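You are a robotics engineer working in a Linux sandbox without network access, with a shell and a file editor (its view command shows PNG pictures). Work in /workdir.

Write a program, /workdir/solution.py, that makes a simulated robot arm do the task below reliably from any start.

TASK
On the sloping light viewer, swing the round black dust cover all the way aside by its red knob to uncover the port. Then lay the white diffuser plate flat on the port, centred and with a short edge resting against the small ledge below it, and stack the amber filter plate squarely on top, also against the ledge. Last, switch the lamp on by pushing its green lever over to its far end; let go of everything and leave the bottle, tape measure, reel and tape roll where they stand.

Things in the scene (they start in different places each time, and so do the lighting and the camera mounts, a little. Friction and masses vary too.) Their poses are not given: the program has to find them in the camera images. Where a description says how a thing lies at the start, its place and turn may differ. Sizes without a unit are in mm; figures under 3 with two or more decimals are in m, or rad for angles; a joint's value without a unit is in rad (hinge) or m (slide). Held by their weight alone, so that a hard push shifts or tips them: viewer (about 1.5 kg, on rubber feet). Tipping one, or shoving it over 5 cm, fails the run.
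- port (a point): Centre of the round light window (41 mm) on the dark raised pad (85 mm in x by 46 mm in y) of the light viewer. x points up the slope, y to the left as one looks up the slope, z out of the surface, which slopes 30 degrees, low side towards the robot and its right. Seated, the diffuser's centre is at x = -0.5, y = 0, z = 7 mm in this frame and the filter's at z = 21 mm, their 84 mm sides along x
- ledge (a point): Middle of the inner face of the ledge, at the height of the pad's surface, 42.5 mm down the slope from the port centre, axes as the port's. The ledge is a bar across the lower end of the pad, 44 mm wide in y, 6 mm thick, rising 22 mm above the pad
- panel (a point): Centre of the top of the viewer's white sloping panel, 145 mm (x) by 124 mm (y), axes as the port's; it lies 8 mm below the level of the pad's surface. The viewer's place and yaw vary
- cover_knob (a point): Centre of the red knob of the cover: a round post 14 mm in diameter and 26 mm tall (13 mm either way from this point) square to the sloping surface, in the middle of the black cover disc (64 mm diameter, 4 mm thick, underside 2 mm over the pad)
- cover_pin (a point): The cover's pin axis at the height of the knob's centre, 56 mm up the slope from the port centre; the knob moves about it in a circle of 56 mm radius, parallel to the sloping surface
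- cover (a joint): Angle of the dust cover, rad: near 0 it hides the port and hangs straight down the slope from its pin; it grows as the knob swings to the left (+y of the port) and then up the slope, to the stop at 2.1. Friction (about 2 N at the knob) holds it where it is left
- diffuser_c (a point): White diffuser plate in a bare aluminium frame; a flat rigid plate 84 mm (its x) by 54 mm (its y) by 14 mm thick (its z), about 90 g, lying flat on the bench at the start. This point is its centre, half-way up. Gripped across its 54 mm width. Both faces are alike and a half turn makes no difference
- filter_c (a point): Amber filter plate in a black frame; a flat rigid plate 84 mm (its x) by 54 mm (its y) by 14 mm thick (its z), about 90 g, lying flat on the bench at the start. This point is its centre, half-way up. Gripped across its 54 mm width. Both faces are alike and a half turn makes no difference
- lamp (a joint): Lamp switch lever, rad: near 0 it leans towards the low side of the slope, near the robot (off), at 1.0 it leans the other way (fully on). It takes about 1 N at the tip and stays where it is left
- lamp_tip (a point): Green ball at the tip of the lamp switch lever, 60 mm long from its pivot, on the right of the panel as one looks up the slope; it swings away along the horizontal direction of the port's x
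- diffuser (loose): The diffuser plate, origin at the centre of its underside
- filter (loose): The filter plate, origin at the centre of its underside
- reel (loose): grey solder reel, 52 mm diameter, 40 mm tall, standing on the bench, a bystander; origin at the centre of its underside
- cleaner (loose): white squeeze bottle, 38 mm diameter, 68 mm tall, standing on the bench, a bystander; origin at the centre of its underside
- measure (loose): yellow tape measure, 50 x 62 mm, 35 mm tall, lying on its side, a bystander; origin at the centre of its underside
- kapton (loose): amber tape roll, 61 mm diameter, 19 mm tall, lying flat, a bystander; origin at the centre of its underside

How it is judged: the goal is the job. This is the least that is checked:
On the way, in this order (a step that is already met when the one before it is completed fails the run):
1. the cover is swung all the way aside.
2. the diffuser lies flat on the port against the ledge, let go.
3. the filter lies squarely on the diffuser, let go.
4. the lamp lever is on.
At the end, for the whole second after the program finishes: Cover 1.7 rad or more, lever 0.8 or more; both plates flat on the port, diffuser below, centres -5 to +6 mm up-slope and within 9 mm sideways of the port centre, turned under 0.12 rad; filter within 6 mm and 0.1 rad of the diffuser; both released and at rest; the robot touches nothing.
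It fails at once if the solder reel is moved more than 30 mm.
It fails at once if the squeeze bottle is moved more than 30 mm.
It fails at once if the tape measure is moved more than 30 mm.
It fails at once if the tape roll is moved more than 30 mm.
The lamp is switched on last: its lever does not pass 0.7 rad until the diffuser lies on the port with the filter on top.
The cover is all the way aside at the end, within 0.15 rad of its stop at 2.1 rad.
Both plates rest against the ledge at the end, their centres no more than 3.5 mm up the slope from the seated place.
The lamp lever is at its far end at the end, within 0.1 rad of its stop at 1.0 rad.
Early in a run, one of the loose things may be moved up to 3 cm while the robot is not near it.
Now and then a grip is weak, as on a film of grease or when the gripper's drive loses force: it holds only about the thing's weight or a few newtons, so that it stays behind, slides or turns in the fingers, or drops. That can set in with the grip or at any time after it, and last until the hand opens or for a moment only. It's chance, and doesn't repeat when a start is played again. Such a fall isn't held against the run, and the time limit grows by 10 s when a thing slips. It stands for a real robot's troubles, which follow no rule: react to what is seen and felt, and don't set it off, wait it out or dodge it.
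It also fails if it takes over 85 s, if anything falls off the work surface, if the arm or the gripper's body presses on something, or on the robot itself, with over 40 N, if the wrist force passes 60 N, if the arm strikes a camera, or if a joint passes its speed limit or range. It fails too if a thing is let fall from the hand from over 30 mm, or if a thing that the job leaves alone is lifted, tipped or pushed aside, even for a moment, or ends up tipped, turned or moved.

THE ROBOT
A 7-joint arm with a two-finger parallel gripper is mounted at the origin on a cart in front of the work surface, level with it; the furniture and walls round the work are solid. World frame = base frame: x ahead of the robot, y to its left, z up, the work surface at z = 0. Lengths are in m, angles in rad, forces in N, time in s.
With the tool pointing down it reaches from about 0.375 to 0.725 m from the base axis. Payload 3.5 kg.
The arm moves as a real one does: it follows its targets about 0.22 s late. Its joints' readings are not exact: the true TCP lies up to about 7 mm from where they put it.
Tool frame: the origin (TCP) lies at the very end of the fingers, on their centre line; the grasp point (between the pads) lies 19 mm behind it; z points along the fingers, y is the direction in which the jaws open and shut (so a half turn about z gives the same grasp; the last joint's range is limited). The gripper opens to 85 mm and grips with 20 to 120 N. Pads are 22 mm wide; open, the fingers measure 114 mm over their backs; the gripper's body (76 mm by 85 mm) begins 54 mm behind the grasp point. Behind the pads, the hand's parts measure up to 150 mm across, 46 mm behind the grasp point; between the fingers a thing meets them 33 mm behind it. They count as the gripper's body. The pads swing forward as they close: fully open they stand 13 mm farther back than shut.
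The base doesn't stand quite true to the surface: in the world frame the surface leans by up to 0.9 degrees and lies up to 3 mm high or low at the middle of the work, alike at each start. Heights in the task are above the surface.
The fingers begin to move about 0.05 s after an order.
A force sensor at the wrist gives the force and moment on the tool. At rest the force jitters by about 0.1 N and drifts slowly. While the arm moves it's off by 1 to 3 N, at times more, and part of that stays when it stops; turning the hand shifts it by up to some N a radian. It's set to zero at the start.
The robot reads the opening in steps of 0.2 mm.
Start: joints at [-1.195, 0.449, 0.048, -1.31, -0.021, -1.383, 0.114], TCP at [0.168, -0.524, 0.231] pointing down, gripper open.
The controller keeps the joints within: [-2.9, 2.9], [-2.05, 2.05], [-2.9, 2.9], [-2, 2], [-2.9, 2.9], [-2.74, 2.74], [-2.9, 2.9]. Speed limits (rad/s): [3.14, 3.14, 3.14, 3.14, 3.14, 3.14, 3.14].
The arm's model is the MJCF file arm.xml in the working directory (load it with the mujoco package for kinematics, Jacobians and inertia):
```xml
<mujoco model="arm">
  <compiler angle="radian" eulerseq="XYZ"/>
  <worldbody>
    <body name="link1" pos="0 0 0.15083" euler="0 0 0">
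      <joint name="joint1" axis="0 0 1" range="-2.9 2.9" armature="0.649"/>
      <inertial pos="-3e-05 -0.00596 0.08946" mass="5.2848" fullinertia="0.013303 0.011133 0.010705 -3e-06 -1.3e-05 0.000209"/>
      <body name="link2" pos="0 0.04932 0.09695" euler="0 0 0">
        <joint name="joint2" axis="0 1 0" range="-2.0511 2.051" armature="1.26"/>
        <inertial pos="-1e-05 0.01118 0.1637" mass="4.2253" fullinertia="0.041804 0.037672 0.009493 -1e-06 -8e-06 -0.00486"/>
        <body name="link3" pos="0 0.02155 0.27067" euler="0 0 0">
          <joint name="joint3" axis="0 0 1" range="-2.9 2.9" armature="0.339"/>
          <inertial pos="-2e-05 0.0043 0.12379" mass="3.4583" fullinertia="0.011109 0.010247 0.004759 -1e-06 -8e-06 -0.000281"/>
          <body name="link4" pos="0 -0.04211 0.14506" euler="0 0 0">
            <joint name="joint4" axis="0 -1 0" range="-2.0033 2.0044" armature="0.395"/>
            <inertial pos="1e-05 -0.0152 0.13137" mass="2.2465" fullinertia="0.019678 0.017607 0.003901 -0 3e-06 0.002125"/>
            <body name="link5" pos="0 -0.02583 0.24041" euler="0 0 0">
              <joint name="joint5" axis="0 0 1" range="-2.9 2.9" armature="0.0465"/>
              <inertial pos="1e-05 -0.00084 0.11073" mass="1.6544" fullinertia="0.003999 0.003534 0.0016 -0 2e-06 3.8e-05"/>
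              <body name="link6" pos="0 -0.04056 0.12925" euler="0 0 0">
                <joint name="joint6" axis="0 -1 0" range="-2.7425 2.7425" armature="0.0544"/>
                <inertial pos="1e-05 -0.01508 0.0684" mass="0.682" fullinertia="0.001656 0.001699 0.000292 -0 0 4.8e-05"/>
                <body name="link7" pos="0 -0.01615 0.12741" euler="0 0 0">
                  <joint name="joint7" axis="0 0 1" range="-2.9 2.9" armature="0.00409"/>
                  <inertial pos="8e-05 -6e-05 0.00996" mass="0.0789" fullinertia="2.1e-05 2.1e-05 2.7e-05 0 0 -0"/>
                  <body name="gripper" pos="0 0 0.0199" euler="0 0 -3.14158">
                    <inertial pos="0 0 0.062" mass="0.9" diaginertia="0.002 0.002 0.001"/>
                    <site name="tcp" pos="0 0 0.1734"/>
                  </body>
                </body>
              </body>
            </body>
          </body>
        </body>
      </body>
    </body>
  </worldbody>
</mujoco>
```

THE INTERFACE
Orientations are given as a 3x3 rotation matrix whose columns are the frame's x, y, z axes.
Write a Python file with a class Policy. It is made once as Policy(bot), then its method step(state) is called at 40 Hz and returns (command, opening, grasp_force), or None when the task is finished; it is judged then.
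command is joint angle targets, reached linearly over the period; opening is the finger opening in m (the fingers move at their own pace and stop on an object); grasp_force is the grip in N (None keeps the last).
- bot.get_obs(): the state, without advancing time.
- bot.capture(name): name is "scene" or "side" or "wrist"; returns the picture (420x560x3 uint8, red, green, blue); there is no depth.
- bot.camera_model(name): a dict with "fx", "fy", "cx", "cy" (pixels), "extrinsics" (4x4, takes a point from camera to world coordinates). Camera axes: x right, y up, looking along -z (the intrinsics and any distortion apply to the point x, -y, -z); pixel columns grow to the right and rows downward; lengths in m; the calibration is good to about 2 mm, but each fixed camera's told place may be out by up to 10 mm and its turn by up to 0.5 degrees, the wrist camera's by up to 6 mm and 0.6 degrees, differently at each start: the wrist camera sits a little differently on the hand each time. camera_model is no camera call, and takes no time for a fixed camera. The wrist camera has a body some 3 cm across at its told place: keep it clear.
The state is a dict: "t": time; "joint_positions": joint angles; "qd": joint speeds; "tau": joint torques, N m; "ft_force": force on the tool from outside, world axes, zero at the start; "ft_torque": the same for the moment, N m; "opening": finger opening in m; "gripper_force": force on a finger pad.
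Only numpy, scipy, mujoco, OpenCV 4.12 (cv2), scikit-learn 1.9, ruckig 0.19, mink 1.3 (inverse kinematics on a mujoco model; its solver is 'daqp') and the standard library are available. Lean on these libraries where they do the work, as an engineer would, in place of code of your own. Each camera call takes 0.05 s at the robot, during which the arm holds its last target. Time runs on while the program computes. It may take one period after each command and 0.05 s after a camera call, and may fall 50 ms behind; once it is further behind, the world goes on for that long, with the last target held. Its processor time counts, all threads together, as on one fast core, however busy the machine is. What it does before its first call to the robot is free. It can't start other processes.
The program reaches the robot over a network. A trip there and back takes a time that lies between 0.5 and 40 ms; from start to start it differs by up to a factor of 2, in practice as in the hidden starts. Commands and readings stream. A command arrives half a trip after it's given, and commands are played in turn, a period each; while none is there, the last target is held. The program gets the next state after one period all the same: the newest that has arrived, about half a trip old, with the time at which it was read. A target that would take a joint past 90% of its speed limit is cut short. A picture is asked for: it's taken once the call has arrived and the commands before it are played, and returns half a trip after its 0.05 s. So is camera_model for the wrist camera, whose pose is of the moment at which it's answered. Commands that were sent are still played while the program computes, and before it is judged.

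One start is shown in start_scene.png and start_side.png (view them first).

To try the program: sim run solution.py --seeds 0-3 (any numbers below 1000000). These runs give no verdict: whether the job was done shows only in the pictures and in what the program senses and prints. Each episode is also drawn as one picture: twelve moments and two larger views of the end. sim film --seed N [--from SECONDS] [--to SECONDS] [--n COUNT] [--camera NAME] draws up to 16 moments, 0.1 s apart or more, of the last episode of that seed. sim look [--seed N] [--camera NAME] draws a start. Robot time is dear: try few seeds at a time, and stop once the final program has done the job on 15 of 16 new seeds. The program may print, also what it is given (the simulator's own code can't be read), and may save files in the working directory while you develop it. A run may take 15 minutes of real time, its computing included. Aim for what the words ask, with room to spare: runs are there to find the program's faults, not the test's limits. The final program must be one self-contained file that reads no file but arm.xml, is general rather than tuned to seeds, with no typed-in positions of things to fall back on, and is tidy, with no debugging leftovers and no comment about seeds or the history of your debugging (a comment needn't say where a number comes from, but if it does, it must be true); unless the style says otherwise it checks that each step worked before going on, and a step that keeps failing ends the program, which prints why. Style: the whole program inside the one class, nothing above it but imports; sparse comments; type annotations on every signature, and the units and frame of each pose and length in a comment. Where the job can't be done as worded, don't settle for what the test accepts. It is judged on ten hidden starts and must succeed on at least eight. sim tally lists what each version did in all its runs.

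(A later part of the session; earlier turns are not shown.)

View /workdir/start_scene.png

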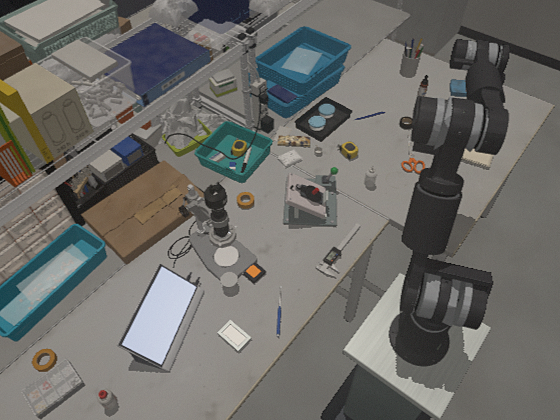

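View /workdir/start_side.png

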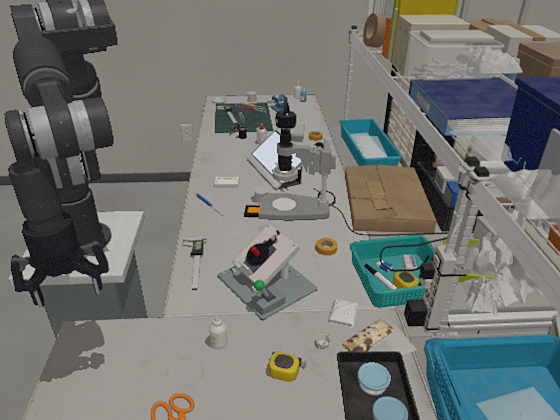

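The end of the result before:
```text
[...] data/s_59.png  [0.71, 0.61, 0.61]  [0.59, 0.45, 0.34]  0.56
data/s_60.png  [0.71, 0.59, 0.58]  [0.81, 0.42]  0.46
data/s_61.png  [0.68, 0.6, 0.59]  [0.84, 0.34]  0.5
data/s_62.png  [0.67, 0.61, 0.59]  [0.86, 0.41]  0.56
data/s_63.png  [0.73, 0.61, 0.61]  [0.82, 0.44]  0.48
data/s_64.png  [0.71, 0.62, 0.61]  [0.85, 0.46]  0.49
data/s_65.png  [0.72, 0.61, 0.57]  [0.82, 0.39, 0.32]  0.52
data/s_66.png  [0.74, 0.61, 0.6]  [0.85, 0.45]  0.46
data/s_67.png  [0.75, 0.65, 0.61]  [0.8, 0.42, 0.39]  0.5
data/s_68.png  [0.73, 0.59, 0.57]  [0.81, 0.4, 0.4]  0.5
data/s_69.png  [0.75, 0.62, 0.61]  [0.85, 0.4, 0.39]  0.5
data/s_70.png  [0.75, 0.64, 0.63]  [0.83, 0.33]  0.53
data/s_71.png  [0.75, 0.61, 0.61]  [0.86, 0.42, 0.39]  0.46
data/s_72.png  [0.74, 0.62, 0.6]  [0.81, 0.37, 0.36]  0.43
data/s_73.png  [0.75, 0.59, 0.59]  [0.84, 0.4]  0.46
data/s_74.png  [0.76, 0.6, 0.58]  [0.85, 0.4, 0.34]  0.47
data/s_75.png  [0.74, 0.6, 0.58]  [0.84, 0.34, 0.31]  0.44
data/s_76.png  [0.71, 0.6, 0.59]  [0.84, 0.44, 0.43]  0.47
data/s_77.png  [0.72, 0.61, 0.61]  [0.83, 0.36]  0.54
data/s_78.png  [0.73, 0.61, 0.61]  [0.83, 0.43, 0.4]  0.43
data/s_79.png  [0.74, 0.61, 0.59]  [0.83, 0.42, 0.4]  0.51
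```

```bash
cd /workdir; python - <<'E'
s=open('solution.py').read()
a=s.index("    def _follow(");b=s.index("    def _travel(")
s=s[:a]+'''    def _follow(self, knots: Sequence[np.ndarray], duration: float, ramp: float,
                stop: Callable[[], bool] = lambda: False) -> Steps:
        """Runs through evenly spaced joint angles in duration (s) plus ramp (s); True if stopped first."""
        path = CubicSpline(np.linspace(0, 1, len(knots)), knots)
        rate = 1 / max(duration, (np.abs(path(np.linspace(0, 1, 50), 1)) / self.JOINT_SPEEDS).max(), 0.05)
        limits = ruckig.InputParameter(1)
        limits.target_position = [1.0]
        limits.max_velocity, limits.max_acceleration, limits.max_jerk = [rate], [rate / ramp], [4 * rate / ramp**2]
        timing = ruckig.Trajectory(1)
        ruckig.Ruckig(1).calculate(limits, timing)
        for time in np.arange(self.PERIOD, timing.duration + self.PERIOD, self.PERIOD):
            self.q = path(timing.at_time(min(time, timing.duration))[0][0])
            yield from self._tick()
            if stop():
                return True
        return False

    def _move(self, goal: np.ndarray, speed: float, via: Sequence[np.ndarray] = (), end: np.ndarray | None = None,
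              stop: Callable[[], bool] = lambda: False) -> Steps:
        """Moves the tool to a pose (world, m) at up to speed (m/s), rounding the via points (world, m).

        end is the posture to arrive in, by default the nearest. True if stopped first.
        """
        end = self._ik(goal, self.q) if end is None else end
        if not np.allclose(self._fk(end), goal, atol=3e-3):
            raise self.Failure(f"the tool cannot reach {np.round(goal[:3, 3], 3)}")
        corners = np.array([self._here()[:3, 3], *via, goal[:3, 3]])
        order = min(2, len(corners) - 1)
        breaks = np.r_[[0] * order, np.linspace(0, 1, len(corners) - order + 1), [1] * order]
        points = BSpline(breaks, corners, order)(np.linspace(0, 1, 200))
        lengths = np.r_[0, np.cumsum(np.linalg.norm(np.diff(points, axis=0), axis=1) + 1e-9)]
        knots = np.linspace(self.q, end, 13 if via else 4)
        for q, length in zip(knots[1:-1], np.linspace(0, lengths[-1], len(knots))[1:]):
            pose = self._fk(q)
            pose[:3, 3] = [np.interp(length, lengths, column) for column in points.T]
            q[:] = self._ik(pose, q, 3, 3e-3)
        return (yield from self._follow(knots, lengths[-1] / speed, np.clip(1.3 * speed, 0.08, 0.45), stop))

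'''+s[b:]
s=s.replace("import BSpline","import BSpline, CubicSpline")
s=s.replace("q: np.ndarray, rounds: int = 3)","q: np.ndarray, rounds: int = 30, damping: float = 1e-5)").replace("damping=1e-5, limits","damping=damping, limits").replace("2.8, 2.8)]), 30)","2.8, 2.8)]))")
s=s.replace("    GRIP = 40.0  # N\n","    GRIP = 40.0  # N\n    JOINT_SPEEDS = np.array([1.4, 1.4, 1.4, 1.4, 1.6, 1.6, 2.1])  # rad/s\n")
s=s.replace('''            yield from self._follow(lambda u: self._ik(hand(start + u * (near - start)), self.q), 1.0 / (near - start + 0.1))
''','''            knots = [self.q]
            for angle in np.linspace(start, near, 10)[1:]:
                knots.append(self._ik(hand(angle), knots[-1]))
            yield from self._follow(knots, (near - start) * arm / 0.05, 0.35)
''')
a=s.index("    def _find_plate(");b=s.index("    def _inspect(")
s=s[:a]+'''    def _find_plate(self, name: str, last: np.ndarray | None) -> Steps:
        """World pose (m) of a plate, sought first under the tool pose (world, m) it was last held in."""
        for view, radius in self._views(name, last):
            for guess in (yield from self._survey(name, view, radius)):
                plate = yield from self._inspect(name, guess)
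                if plate is not None:
                    return plate
        raise self.Failure(f"the {name} is nowhere to be seen")

    def _views(self, name: str, last: np.ndarray | None) -> Iterator[tuple[np.ndarray, float]]:
        """Tool poses (world, m) under which a plate may lie, likeliest first, each with a radius (m) to search."""
        if last is not None:
            yield last, 0.15
        for camera in ("scene", "side"):
            found = self._search(self._shoot(camera), name, self._shift(0.45, 0, self.PLATE[2]), 0.48, 0.003)
            for pose in [pose for pose in found if np.linalg.norm(pose[:2, 3] - self.port[:2, 3]) > 0.09][:2]:
                yield self._grasp(pose, 0.0), 0.08
        yield self._port_view(), 0.15

    def _survey(self, name: str, view: np.ndarray, radius: float) -> Steps:
        """Likely world poses (m) of a plate within radius (m) of a tool pose (world, m), seen from high above."""
        spot = view[:2, 3]
        above = self._shift(*spot, self.CLEAR_HEIGHT) @ self._turn(z=self._yaw(view)) @ self.FLIP
        if self._solve(above) is None:
            return []
        yield from self._travel(above)
        shot = yield from self._look()
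        planes = [self._shift(*spot, self.PLATE[2])]
        if np.linalg.norm(spot - self.port[:2, 3]) < radius + 0.05:
            planes += [self.port @ self._shift(-0.03, 0.02, z) for z in (0.010, 0.028)]
        fits = [self._fit_plate(shot, name, pose, [0.005, 0.005, 0.005, 0.02, 0.02, 0.05], 0)
                for plane in planes for pose in self._search(shot, name, plane, radius, 0.002)[:2]]
        return [pose for pose, support in sorted(fits, key=lambda fit: -fit[1]) if support > 0.5][:2]

'''+s[b:]
s=s.replace("for _, pose in self._search(shot, name, guess","for pose in self._search(shot, name, guess")
s=s.replace('''                cell: float) -> list[tuple[float, np.ndarray]]:
        """Scores and world poses''','''                cell: float) -> list[np.ndarray]:
        """World poses''').replace("for _, other in distinct","for other in distinct").replace("distinct.append((peak, pose))","distinct.append(pose)")
s=s.replace('''plane: np.ndarray, radius: float,
                cell: float)''','''plane: np.ndarray, radius: float, cell: float)''')
s=s.replace("Callable, Generator, Sequence","Callable, Generator, Iterator, Sequence")
s=s.replace('''        spots = []  # where the plate was last known, world, m
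        plate = None
''','''        plate, last = None, None
''').replace("self._find_plate(name, spots)","self._find_plate(name, last)").replace("spots = [self._here()[:3, 3]]","last = self._here()")
open('solution.py','w').write(s)
s=open('dev/mock.py').read()
s=s.replace("return [(1,s.pl[n]@","return [(s.pl[n]@");open('dev/mock.py','w').write(s)
E
python dev/mock.py 30
cat > dev/rec.py <<'E'
import sys,os;sys.path[:0]=['/workdir']
import pickle,time,numpy as np
import solution
np.set_printoptions(precision=2,suppress=True,linewidth=170)
class Policy(solution.Policy):
    def __init__(s,bot):
        s.shots=[];s.log=[];s.fits=[];super().__init__(bot);s.M0=s.mount.copy()
    def _shoot(s,n):
        r=super()._shoot(n);s.shots.append(dict(shot=r,name=n,t=s.state['t'],port=s.port.copy(),opening=s.state['opening']));return r
    def _fit(s,shot,guess,edges,doubt,reach):
        r=super()._fit(shot,guess,edges,doubt,reach);f=sys._getframe(1);names=[]
        while f and len(names)<4:names.append(f.f_code.co_name);f=f.f_back
        s.fits.append(dict(i=len(s.shots)-1,guess=guess,edges=edges,doubt=doubt,reach=reach,T=r[0],sup=r[1],by=[n for n in names if n[0]=='_']));return r
    def _probe(s,goal,speed,force):
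        t=s.state['t'];a=s._here()[:3,3];r=yield from super()._probe(goal,speed,force)
        print(f"   probe t={t:.1f}-{s.state['t']:.1f} v={speed} hit={r} went {1e3*np.linalg.norm(s._here()[:3,3]-a):.1f} of {1e3*np.linalg.norm(goal[:3,3]-a):.1f}");return r
    def _check_hold(s,n,e,a,b):
        r=yield from super()._check_hold(n,e,a,b)
        print(f"   hold t={s.state['t']:.1f}",None if r is None else (r[:3,3]*1e3,round(r[0,2],3),round(r[1,0],3)),'sup',round(s.fits[-1]['sup'],2),'F',round(s.state['gripper_force'],1),round(s.state['opening'],4));return r
    def step(s,st):
        try:r=super().step(st)
        except Exception:
            import traceback;print(traceback.format_exc());r=None
        s.log.append((st,s.q.copy(),s.opening))
        if r is None:
            f='data/r_%d.pkl'%(time.time()*10%1e7);print('  ',f,'mount',(s.mount-s.M0)[:3,3]*1e3,'port',s.port[:3,3]*1e3,round(s._yaw(s.port),2),'supports',[round(x['sup'],2) for x in s.fits])
            for d in s.shots:d['shot']=tuple(d['shot'])
            pickle.dump(dict(shots=s.shots,log=s.log,fits=s.fits,mount=s.mount,cams=s.cameras),open(f,'wb'))
        return r
E
```

```text
0 49.3 v 2.1 a 5.1 at 10.675 j 7 scope 0.045 cover 0.008  49.3 s: lamp on, lever at 1.00 rad
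1 48.5 v 2.1 a 12.3 at 33.025 j 2 scope 0.029 cover 0.008  48.5 s: lamp on, lever at 1.00 rad
2 49.0 v 2.1 a 6.1 at 19.4 j 1 scope 0.072 cover 0.008  49.0 s: lamp on, lever at 1.00 rad
3 52.0 v 2.1 a 5.2 at 10.7 j 7 scope 0.074 cover 0.008  52.0 s: lamp on, lever at 1.00 rad
4 48.8 v 2.1 a 5.1 at 10.75 j 7 scope 0.066 cover 0.008  48.8 s: lamp on, lever at 1.00 rad
5 50.9 v 2.1 a 5.1 at 10.8 j 7 scope 0.081 cover 0.008  50.9 s: lamp on, lever at 1.00 rad
6 49.0 v 2.1 a 5.2 at 10.625 j 7 scope 0.077 cover 0.008  49.0 s: lamp on, lever at 1.00 rad
7 50.8 v 2.1 a 5.6 at 35.375 j 2 scope 0.053 cover 0.008  50.8 s: lamp on, lever at 1.00 rad
8 49.1 v 2.1 a 19.2 at 19.375 j 3 scope 0.035 cover 0.008  49.1 s: lamp on, lever at 1.00 rad
9 49.0 v 2.1 a 5.1 at 10.7 j 7 scope 0.023 cover 0.008  49.0 s: lamp on, lever at 1.00 rad
10 51.3 v 2.1 a 5.1 at 10.7 j 7 scope 0.091 cover 0.008  51.3 s: lamp on, lever at 1.00 rad
11 51.4 v 2.1 a 14.6 at 20.125 j 3 scope 0.041 cover 0.008  51.4 s: lamp on, lever at 1.00 rad
12 51.1 v 2.1 a 7.4 at 35.475 j 3 scope 0.105 cover 0.008  51.1 s: lamp on, lever at 1.00 rad
13 51.1 v 2.1 a 5.4 at 19.875 j 7 scope 0.027 cover 0.008  51.1 s: lamp on, lever at 1.00 rad
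14 48.8 v 2.1 a 5.3 at 19.25 j 7 scope 0.017 cover 0.008  48.8 s: lamp on, lever at 1.00 rad
15 48.9 v 2.1 a 5.2 at 33.5 j 1 scope 0.099 cover 0.008  48.9 s: lamp on, lever at 1.00 rad
16 51.0 v 2.1 a 5.1 at 10.65 j 7 scope 0.087 cover 0.008  51.0 s: lamp on, lever at 1.00 rad
17 51.2 v 2.1 a 5.1 at 10.675 j 7 scope 0.081 cover 0.008  51.2 s: lamp on, lever at 1.00 rad
18 49.3 v 2.1 a 8.3 at 33.975 j 3 scope 0.078 cover 0.008  49.3 s: lamp on, lever at 1.00 rad
19 48.8 v 2.1 a 11.0 at 33.325 j 3 scope 0.073 cover 0.008  48.8 s: lamp on, lever at 1.00 rad
20 49.0 v 2.1 a 13.3 at 19.225 j 3 scope 0.071 cover 0.008  49.0 s: lamp on, lever at 1.00 rad
21 51.0 v 2.1 a 5.5 at 35.6 j 7 scope 0.043 cover 0.008  51.0 s: lamp on, lever at 1.00 rad
22 49.3 v 2.1 a 10.0 at 33.775 j 3 scope 0.045 cover 0.008  49.3 s: lamp on, lever at 1.00 rad
23 13.9 v 2.1 a 5.1 at 10.725 j 7 scope 0.111 cover 9  13.9 s: giving up: the tool cannot reach [0.413 0.125 0.06 ]
24 51.5 v 2.1 a 7.5 at 20.275 j 1 scope 0.066 cover 0.008  51.5 s: lamp on, lever at 1.00 rad
25 49.8 v 2.1 a 6.6 at 19.275 j 1 scope 0.099 cover 0.008  49.8 s: lamp on, lever at 1.00 rad
26 49.0 v 2.1 a 5.1 at 10.6 j 7 scope 0.047 cover 0.008  49.0 s: lamp on, lever at 1.00 rad
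27 48.9 v 2.1 a 5.1 at 10.675 j 7 scope 0.06 cover 0.008  48.9 s: lamp on, lever at 1.00 rad
28 13.7 v 2.1 a 5.2 at 12.725 j 7 scope 0.113 cover 9  13.7 s: giving up: the tool cannot reach [0.404 0.065 0.06 ]
29 49.8 v 2.1 a 7.4 at 33.475 j 3 scope 0.105 cover 0.008  49.8 s: lamp on, lever at 1.00 rad
```

```bash
cd /workdir; python - <<'E'
s=open('solution.py').read()
a=s.index("    def _travel(");b=s.index("    def _probe(")
s=s[:a]+'''    def _travel(self, goal: np.ndarray, work: np.ndarray | None = None) -> Steps:
        """Moves the tool to a pose (world, m), over everything unless it is near.

        It arrives in a posture from which it can go on to the work pose (world, m).
        """
        work = goal if work is None else work
        start = self._here()
        offset = np.linalg.inv(goal) @ start
        if np.hypot(*offset[:2, 3]) < 0.05 and offset[0, 0] > np.cos(0.6):
            posture = self._ik(work, self.q)
            if self._reaches(posture, work):
                yield from self._move(goal, 0.25, end=self._ik(goal, posture))
                return
        posture = self._solve(work)
        if posture is None:
            raise self.Failure(f"the tool cannot reach {np.round(work[:3, 3], 3)}")
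        height = self.CLEAR_HEIGHT + 0.02 * self.holding
        via = [np.array([*pose[:2, 3], max(pose[2, 3], height)]) for pose in (start, goal)]
        yield from self._move(goal, 0.4, via, self._ik(goal, posture))

'''+s[b:]
s=s.replace('''    def _solve(self''','''    def _reaches(self, q: np.ndarray, pose: np.ndarray, slack: float = 3e-4) -> bool:
        """Whether the joint angles put the tool at the pose (world, m), within slack (m and rad)."""
        return np.allclose(self._fk(q), pose, atol=slack)

    def _solve(self''')
s=s.replace("if np.allclose(self._fk(q), pose, atol=3e-4):","if self._reaches(q, pose):").replace("not np.allclose(self._fk(end), goal, atol=3e-3)","not self._reaches(end, goal, 3e-3)")
s=s.replace("self._travel(grasp @ self._shift(0, 0, -0.045), self.CLEAR_HEIGHT + 0.02)","self._travel(grasp @ self._shift(0, 0, -0.045), grasp)")
s=s.replace("self._travel(self._grasp(guess, 0.060))","self._travel(grasp @ self._shift(0, 0, -0.060), grasp)").replace('''        for _ in range(3):
            yield from self._travel(grasp''','''        for _ in range(3):
            grasp = self._grasp(guess)
            yield from self._travel(grasp''')
s=s.replace("self._grasp(plate, 0.0)","self._grasp(plate)").replace("self._grasp(pose, 0.0)","self._grasp(pose)")
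s=s.replace('''    def _grasp(self, plate: np.ndarray, height: float) -> np.ndarray:
        """Tool pose (world, m) this high (m) over the grasp of a plate (world pose).''','''    def _grasp(self, plate: np.ndarray) -> np.ndarray:
        """Tool pose (world, m) that grips a plate (world pose, m).''').replace("0, height - self.BITE","0, -self.BITE")
s=s.replace('''        above = self._shift(*spot, self.CLEAR_HEIGHT) @ self._turn(z=self._yaw(view)) @ self.FLIP
        if self._solve(above) is None:
            return []
        yield from self._travel(above)
''','''        low = self._shift(*spot, 0) @ self._turn(z=self._yaw(view)) @ self.FLIP
        yield from self._travel(self._shift(0, 0, self.CLEAR_HEIGHT) @ low, None if self._solve(low) is None else low)
''')
s=s.replace("yield from self._move(grasp @ self._shift(0, 0, -0.020), 0.12)","yield from self._travel(grasp @ self._shift(0, 0, -0.020), grasp)")
open('solution.py','w').write(s)
E
python dev/mock.py 120 | awk '$2>54 || $6>20 || $12<0.015 || /giving/'; sim run dev/rec.py --seeds 0
```

```text
60 49.7 v 2.1 a 11.3 at 34.125 j 3 scope 0.014 cover 0.008  49.7 s: lamp on, lever at 1.00 rad
78 48.9 v 2.1 a 22.8 at 19.075 j 3 scope 0.035 cover 0.008  48.9 s: lamp on, lever at 1.00 rad
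seed 0: ran (81.34 s, 1.77 s of it while the program computed)
  peaks (forces smoothed over 0.04 s; joint_speed as a share of its limit): {'wrist_N': 13.67, 'joint_speed': 0.66}
  printed:
       probe t=3.7-4.9 v=0.04 hit=False went 30.0 of 30.0
       probe t=8.3-10.1 v=0.004 hit=True went 4.9 of 8.1
     13.3 s: cover aside at 2.09 rad
       probe t=19.1-20.3 v=0.025 hit=False went 20.0 of 20.0
       hold t=21.5 (array([  0.82,  -0.02, -13.82]), np.float64(-0.047), np.float64(0.001)) sup 0.76 F 44.4 0.0528
       hold t=25.9 (array([  1.51,  -0.05, -13.07]), np.float64(-0.117), np.float64(0.001)) sup 0.67 F 44.4 0.0528
       probe t=27.0-27.7 v=0.006 hit=True went 1.7 of 8.0
       probe t=28.5-29.3 v=0.005 hit=True went 1.5 of 9.0
     31.1 s: diffuser seated at [ 1.2  0.6 15. ] mm, turned -0.002 rad
       probe t=36.5-37.7 v=0.025 hit=False went 20.0 of 20.0
       hold t=38.9 (array([  0.58,  -0.08, -14.02]), np.float64(0.015), np.float64(0.004)) sup 0.7 F 44.4 0.0528
       hold t=42.4 (array([  0.18,  -0.05, -14.06]), np.float64(0.016), np.float64(0.004)) sup 0.71 F 44.4 0.0528
       probe t=43.5-44.5 v=0.006 hit=True went 4.2 of 8.0
       probe t=45.3-46.8 v=0.005 hit=True went 4.7 of 9.0
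     48.3 s: filter seated at [-1.3  0.9 27.4] mm, turned 0.001 rad
       probe t=51.9-53.1 v=0.04 hit=False went 30.0 of 30.0
       probe t=56.1-57.4 v=0.004 hit=True went 3.5 of 8.0
       probe t=60.3-61.5 v=0.04 hit=False went 30.0 of 30.0
       probe t=63.3-63.9 v=0.004 hit=True went 2.4 of 8.0
       probe t=67.0-68.2 v=0.04 hit=False went 30.0 of 30.0
       probe t=70.0-70.8 v=0.004 hit=True went 2.6 of 8.0
       probe t=74.0-75.3 v=0.04 hit=False went 30.0 of 30.0
       probe t=77.0-77.9 v=0.004 hit=True went 2.6 of 8.0
     79.9 s: giving up: the lever is not seen at its far end
       data/r_2212025.pkl mount [ 3.8  -3.17  4.04] port [ 496.28 -150.02   78.04] 0.51 supports [0.94, 0.56, 0.94, 0.99, 0.98, 0.99, 0.88, 0.68, 0.84, 0.69, 0.69, 0.8, 0.76, 0.76, 0.76, 0.66, 0.74, 0.67, 0.55, 0.67, 0.83, 0.72, 0.99, 0.66, 0.98, 0.64, 0.79, 0.79, 0.79, 0.78, 0.7, 0.79, 0.79, 0.76, 0.67, 0.71, 0.93, 0.63]
seed 0 drawn, picture: /workdir/pics/film_4_0.png
1 run
```

View /workdir/pics/film_4_0.png

```bash
cd /workdir; cat > dev/show.py <<'E'
import sys;sys.path[:0]=['/workdir/dev']
from off import *
P=Off();d=pickle.load(open(sys.argv[1],'rb'));ims=[]
for i,s in enumerate(d['shots']):
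    if s['name']!='wrist' or (len(sys.argv)>2 and str(i) not in sys.argv[2:]):continue
    sh=P.Shot(*s['shot']);F=[f for f in d['fits'] if f['i']==i]
    if F:
        f=max(F,key=lambda f:f['sup']);P.last=(sh,f['T'],f['edges'],f['guess']);ims.append(P.draw(2,260,f"{i} t{s['t']:.1f} {f['by'][-1]} {f['sup']:.2f}"));print(i,xyz(f['T']),round(f['sup'],2))
    else: ims.append(cv2.resize(sh.rgb[60:320,150:410,::-1],None,fx=2,fy=2))
sheet(ims,4)
E
python dev/show.py data/r_2212025.pkl
```

View /tmp/m.png

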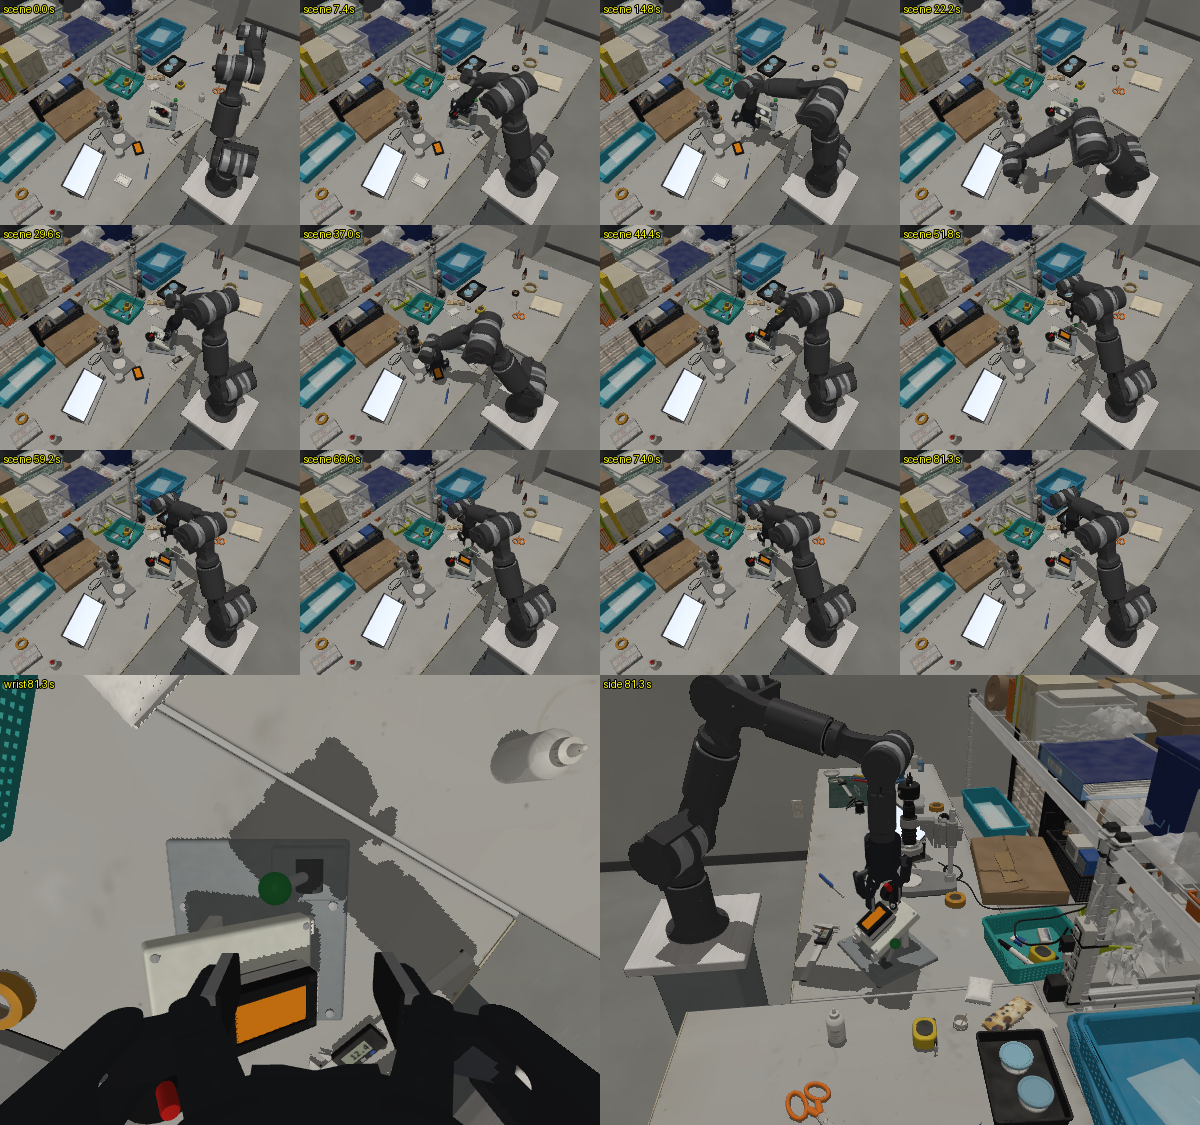

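```text
0 [ 186.849 -585.268  377.096   -2.824    0.006   -0.274] 0.94
2 [ 496.03  -149.722   78.268    0.512   -0.524   -0.   ] 0.99
3 [ 496.073 -149.714   78.154    0.513   -0.524   -0.001] 0.98
4 [ 496.281 -150.019   78.042    0.51    -0.524    0.001] 0.99
6 [430.936 323.384  12.346   0.195  -0.029  -0.   ] 0.88
7 [429.243 324.776  12.81    0.196  -0.028  -0.   ] 0.84
8 [427.757 324.308  31.912  -2.947  -0.02    0.001] 0.8
9 [ 477.091 -160.486  124.42     0.511   -0.593    0.001] 0.74
10 [ 490.379 -152.638   91.627    0.508   -0.508    0.002] 0.83
12 [484.507 109.016  14.202  -0.581  -0.005  -0.001] 0.99
13 [484.115 110.85   13.414  -0.58   -0.026  -0.002] 0.98
14 [483.118 111.052  32.887   2.556   0.041   0.002] 0.79
15 [ 475.736 -160.675  124.664    0.51    -0.523    0.002] 0.79
16 [ 482.913 -156.454  101.1      0.511   -0.524    0.   ] 0.93
```

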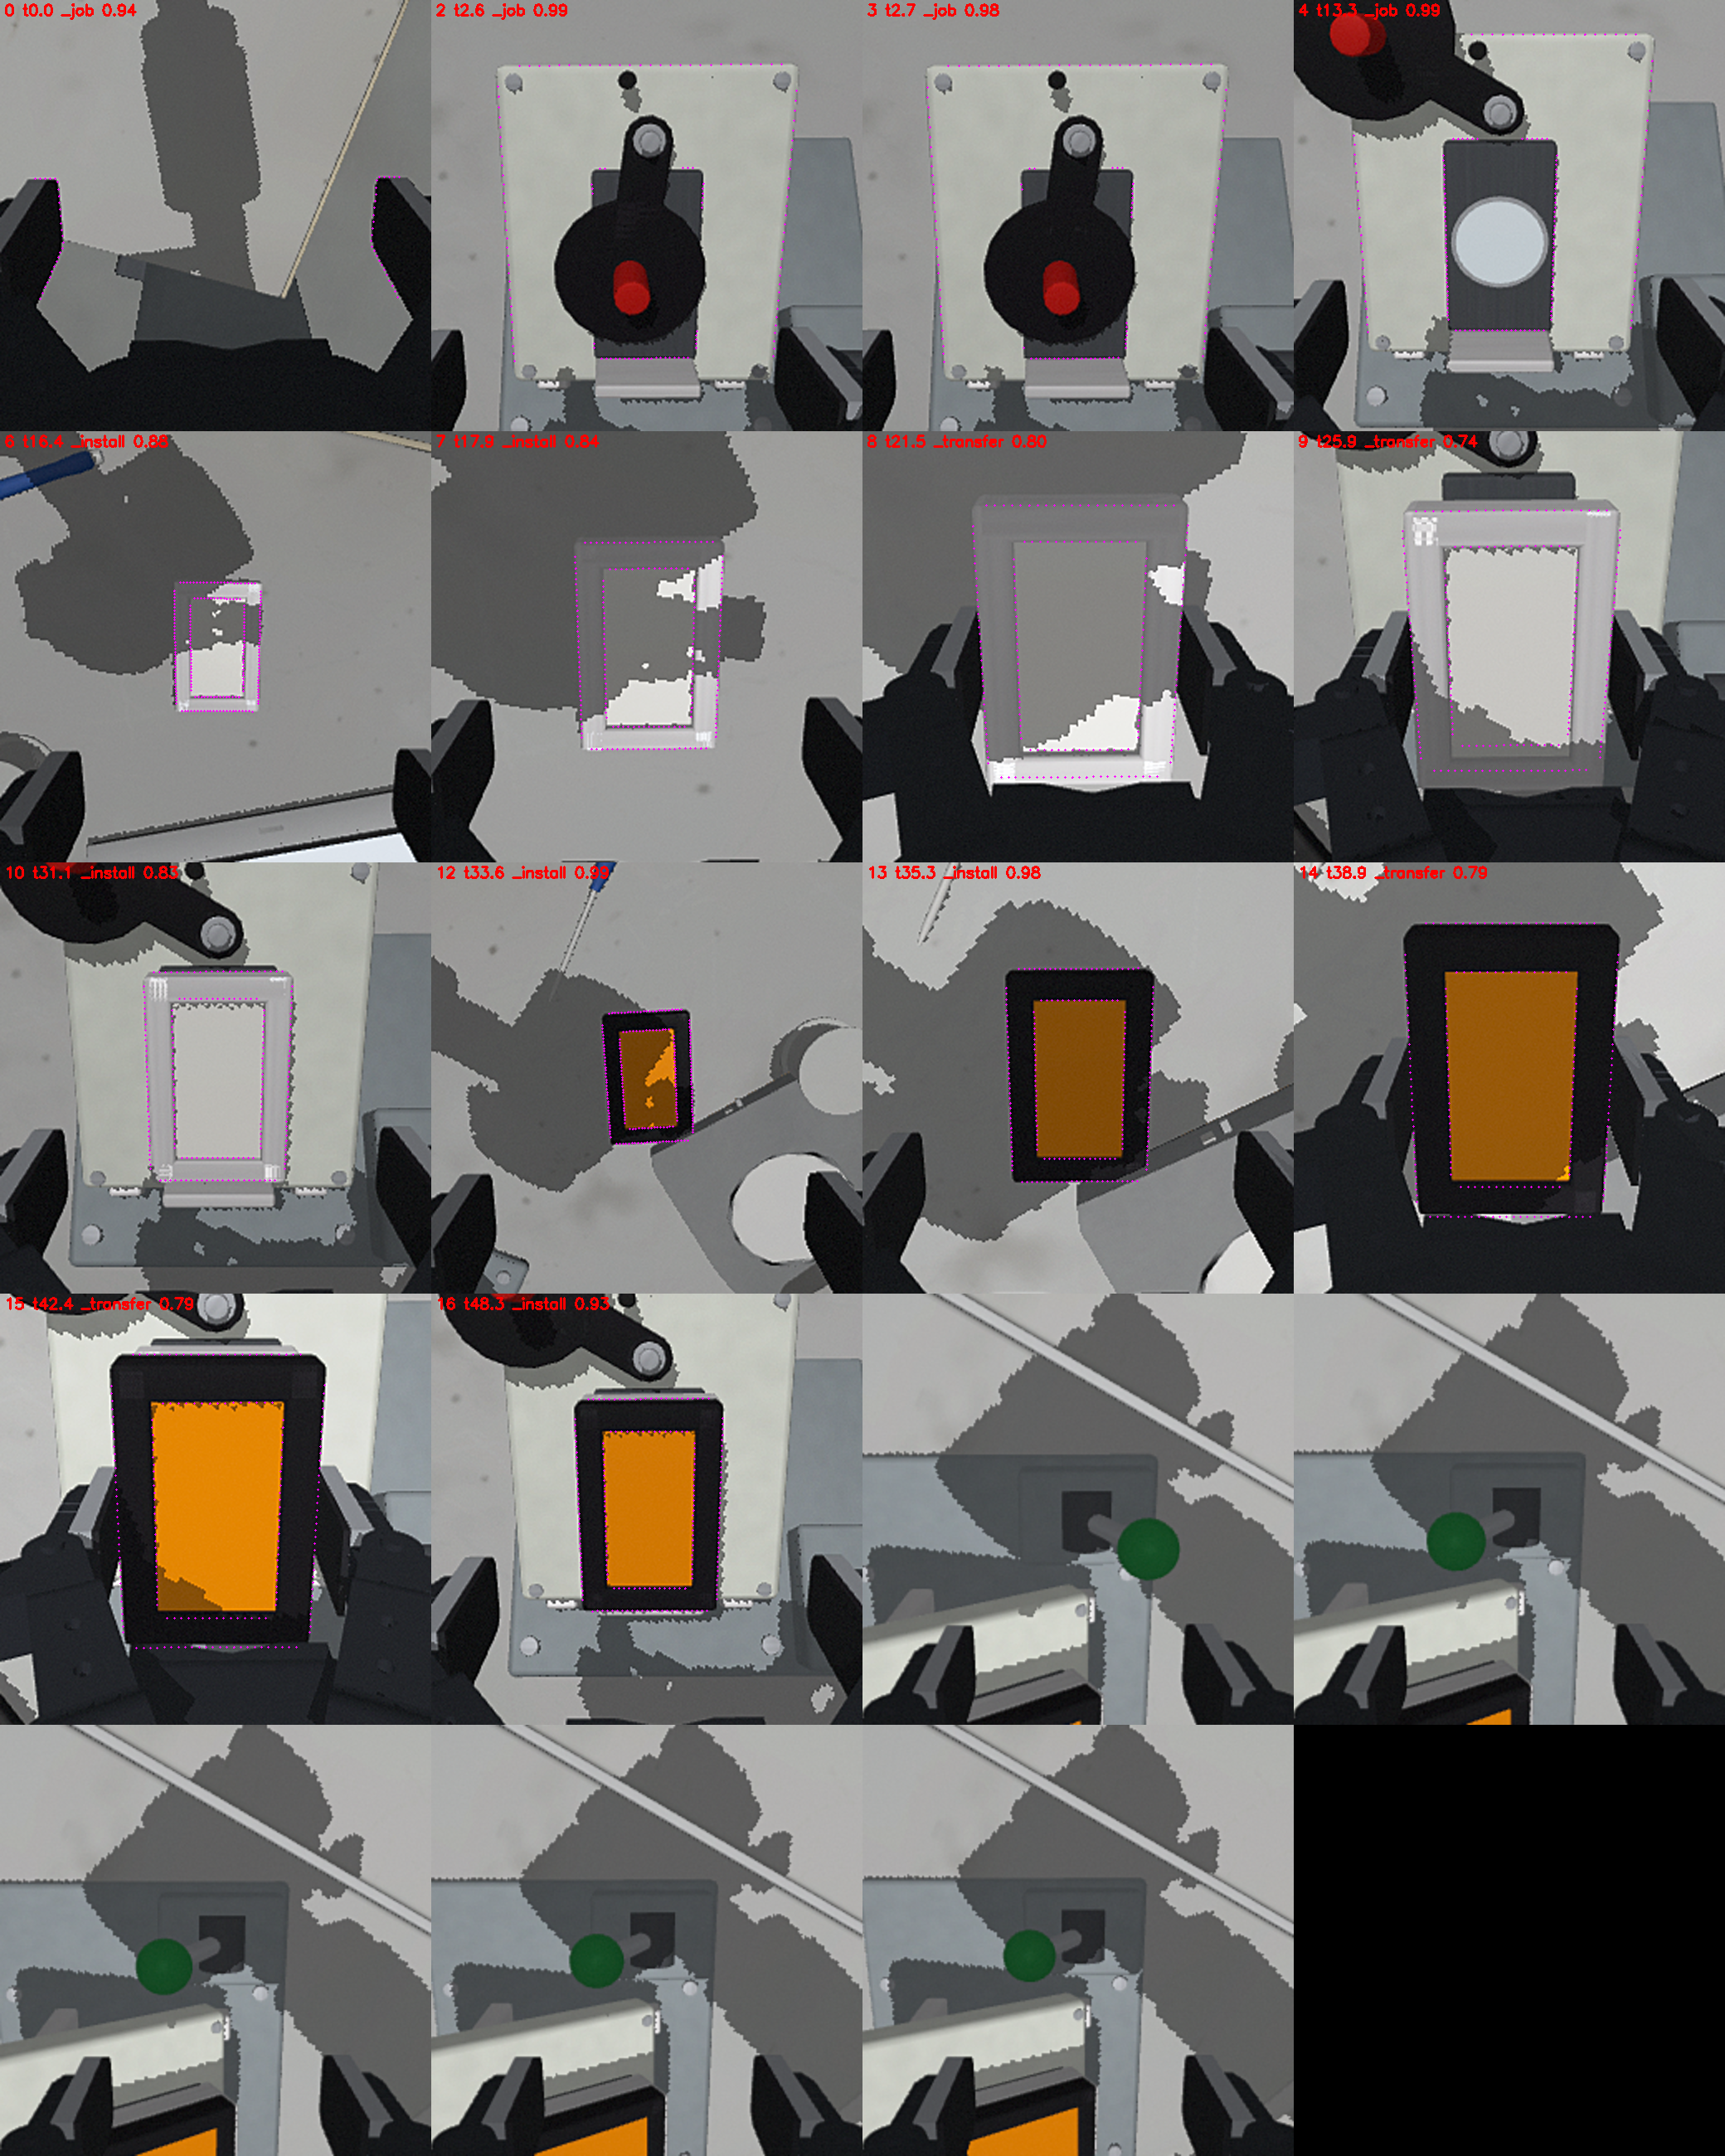

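```bash
cd /workdir; python - <<'E'
s=open('solution.py').read()
s=s.replace('''        def misses(x: np.ndarray, rows: np.ndarray, targets: np.ndarray, normals: np.ndarray) -> np.ndarray:
            gaps = self._project(shot, self._apply(moved(x), points[rows])) - targets[rows]
            return np.concatenate([(gaps * normals[rows]).sum(axis=1), x])
''','''        def misses(x: np.ndarray) -> np.ndarray:
            """Pixel gaps along the normals, under a Cauchy loss, and the prior."""
            gaps = ((self._project(shot, self._apply(moved(x), points)) - targets) * out)[rows].sum(axis=1)
            scale = span / 3
            return np.concatenate([np.sign(gaps) * scale * np.sqrt(np.log1p((gaps / scale) ** 2)), x])
''').replace('least_squares(misses, x, loss="cauchy", f_scale=span / 3, max_nfev=10, args=(rows, targets, out))','least_squares(misses, x, max_nfev=10)')
s=s.replace('''        return moved(x), float((np.abs(fit.fun[:-6]) < 1.0).sum() / max(visible.sum(), 0.7 * len(edges)))''','''        close = np.abs(fit.fun[:-6]) < 0.63  # a gap of one pixel
        return moved(x), float(close.sum() / max(visible.sum(), 0.7 * len(edges)))''')
open('solution.py','w').write(s)
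E
cat > /tmp/t3.py <<'E'
import sys;sys.path[:0]=['/workdir/dev']
from off import *
P=Off();d=pickle.load(open('data/r_2212025.pkl','rb'));S=[P.Shot(*s['shot']) for s in d['shots']]
P.port=d['shots'][-1]['port']
for i in [2,4]+list(range(17,22)):
    sh=S[i];r,g,b=cv2.split(sh.rgb.astype('f4'));n,l,st,c=cv2.connectedComponentsWithStats((g>1.4*np.maximum(r,b)+6).astype('u1'));k=1+st[1:,4].argmax()
    v,u=np.nonzero(l==k);D=np.c_[u,v,u*0+1]@np.linalg.inv(sh.lens).T;n=np.linalg.norm(D,axis=1);w=1/n**3/sh.lens[0,0]**2;dr=(D/n[:,None]*w[:,None]).sum(0);dr/=np.linalg.norm(dr);dist=.013/np.sin(np.arccos(1-w.sum()/2/np.pi))
    print(i,P._apply(np.linalg.inv(P._level())@sh.eye,dr*dist)*1e3,P._lever_angle(sh))
def rect(i,k=8000):
    f=max([f for f in d['fits'] if f['i']==i],key=lambda f:f['sup']);T=f['T'];H=P._homography(S[i],T)@np.array([[0,-1/k,.05],[-1/k,0,.035],[0,0,1]])
    im=cv2.warpPerspective(S[i].rgb[...,::-1],H,(560,800),flags=cv2.INTER_CUBIC|cv2.WARP_INVERSE_MAP);return (255*(im/255.)**(.5 if i>11 else 1)).astype('u1')
sheet([rect(i) for i in (7,8,9,10,13,14,15,16)])
for st,q,o in d['log']:
    if 8.3<st['t']<10.8 or 56.6<st['t']<57.9 or 43.9<st['t']<47.6:
        if round(st['t']*40)%3==0:print(round(st['t'],2),(st['ft_force']@P.port[:3,:3]).round(1),(P._apply(np.linalg.inv(P.port),P._fk(st['joint_positions'])[:3,3])*1e3).round(1),(P._apply(np.linalg.inv(P.port),P._fk(q)[:3,3])*1e3).round(1),round(st['opening'],4))
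E
python /tmp/t3.py
```

View /tmp/m.png

```text
2 [-130.0882 -526.0359 -692.6852] None
Traceback (most recent call last):
  File "/tmp/t3.py", line 6, in <module>
    sh=S[i];r,g,b=cv2.split(sh.rgb.astype('f4'));n,l,st,c=cv2.connectedComponentsWithStats((g>1.4*np.maximum(r,b)+6).astype('u1'));k=1+st[1:,4].argmax()
                                                                                                                                       ~~~~~~~~~~~~~~~^^
ValueError: attempt to get argmax of an empty sequence
```

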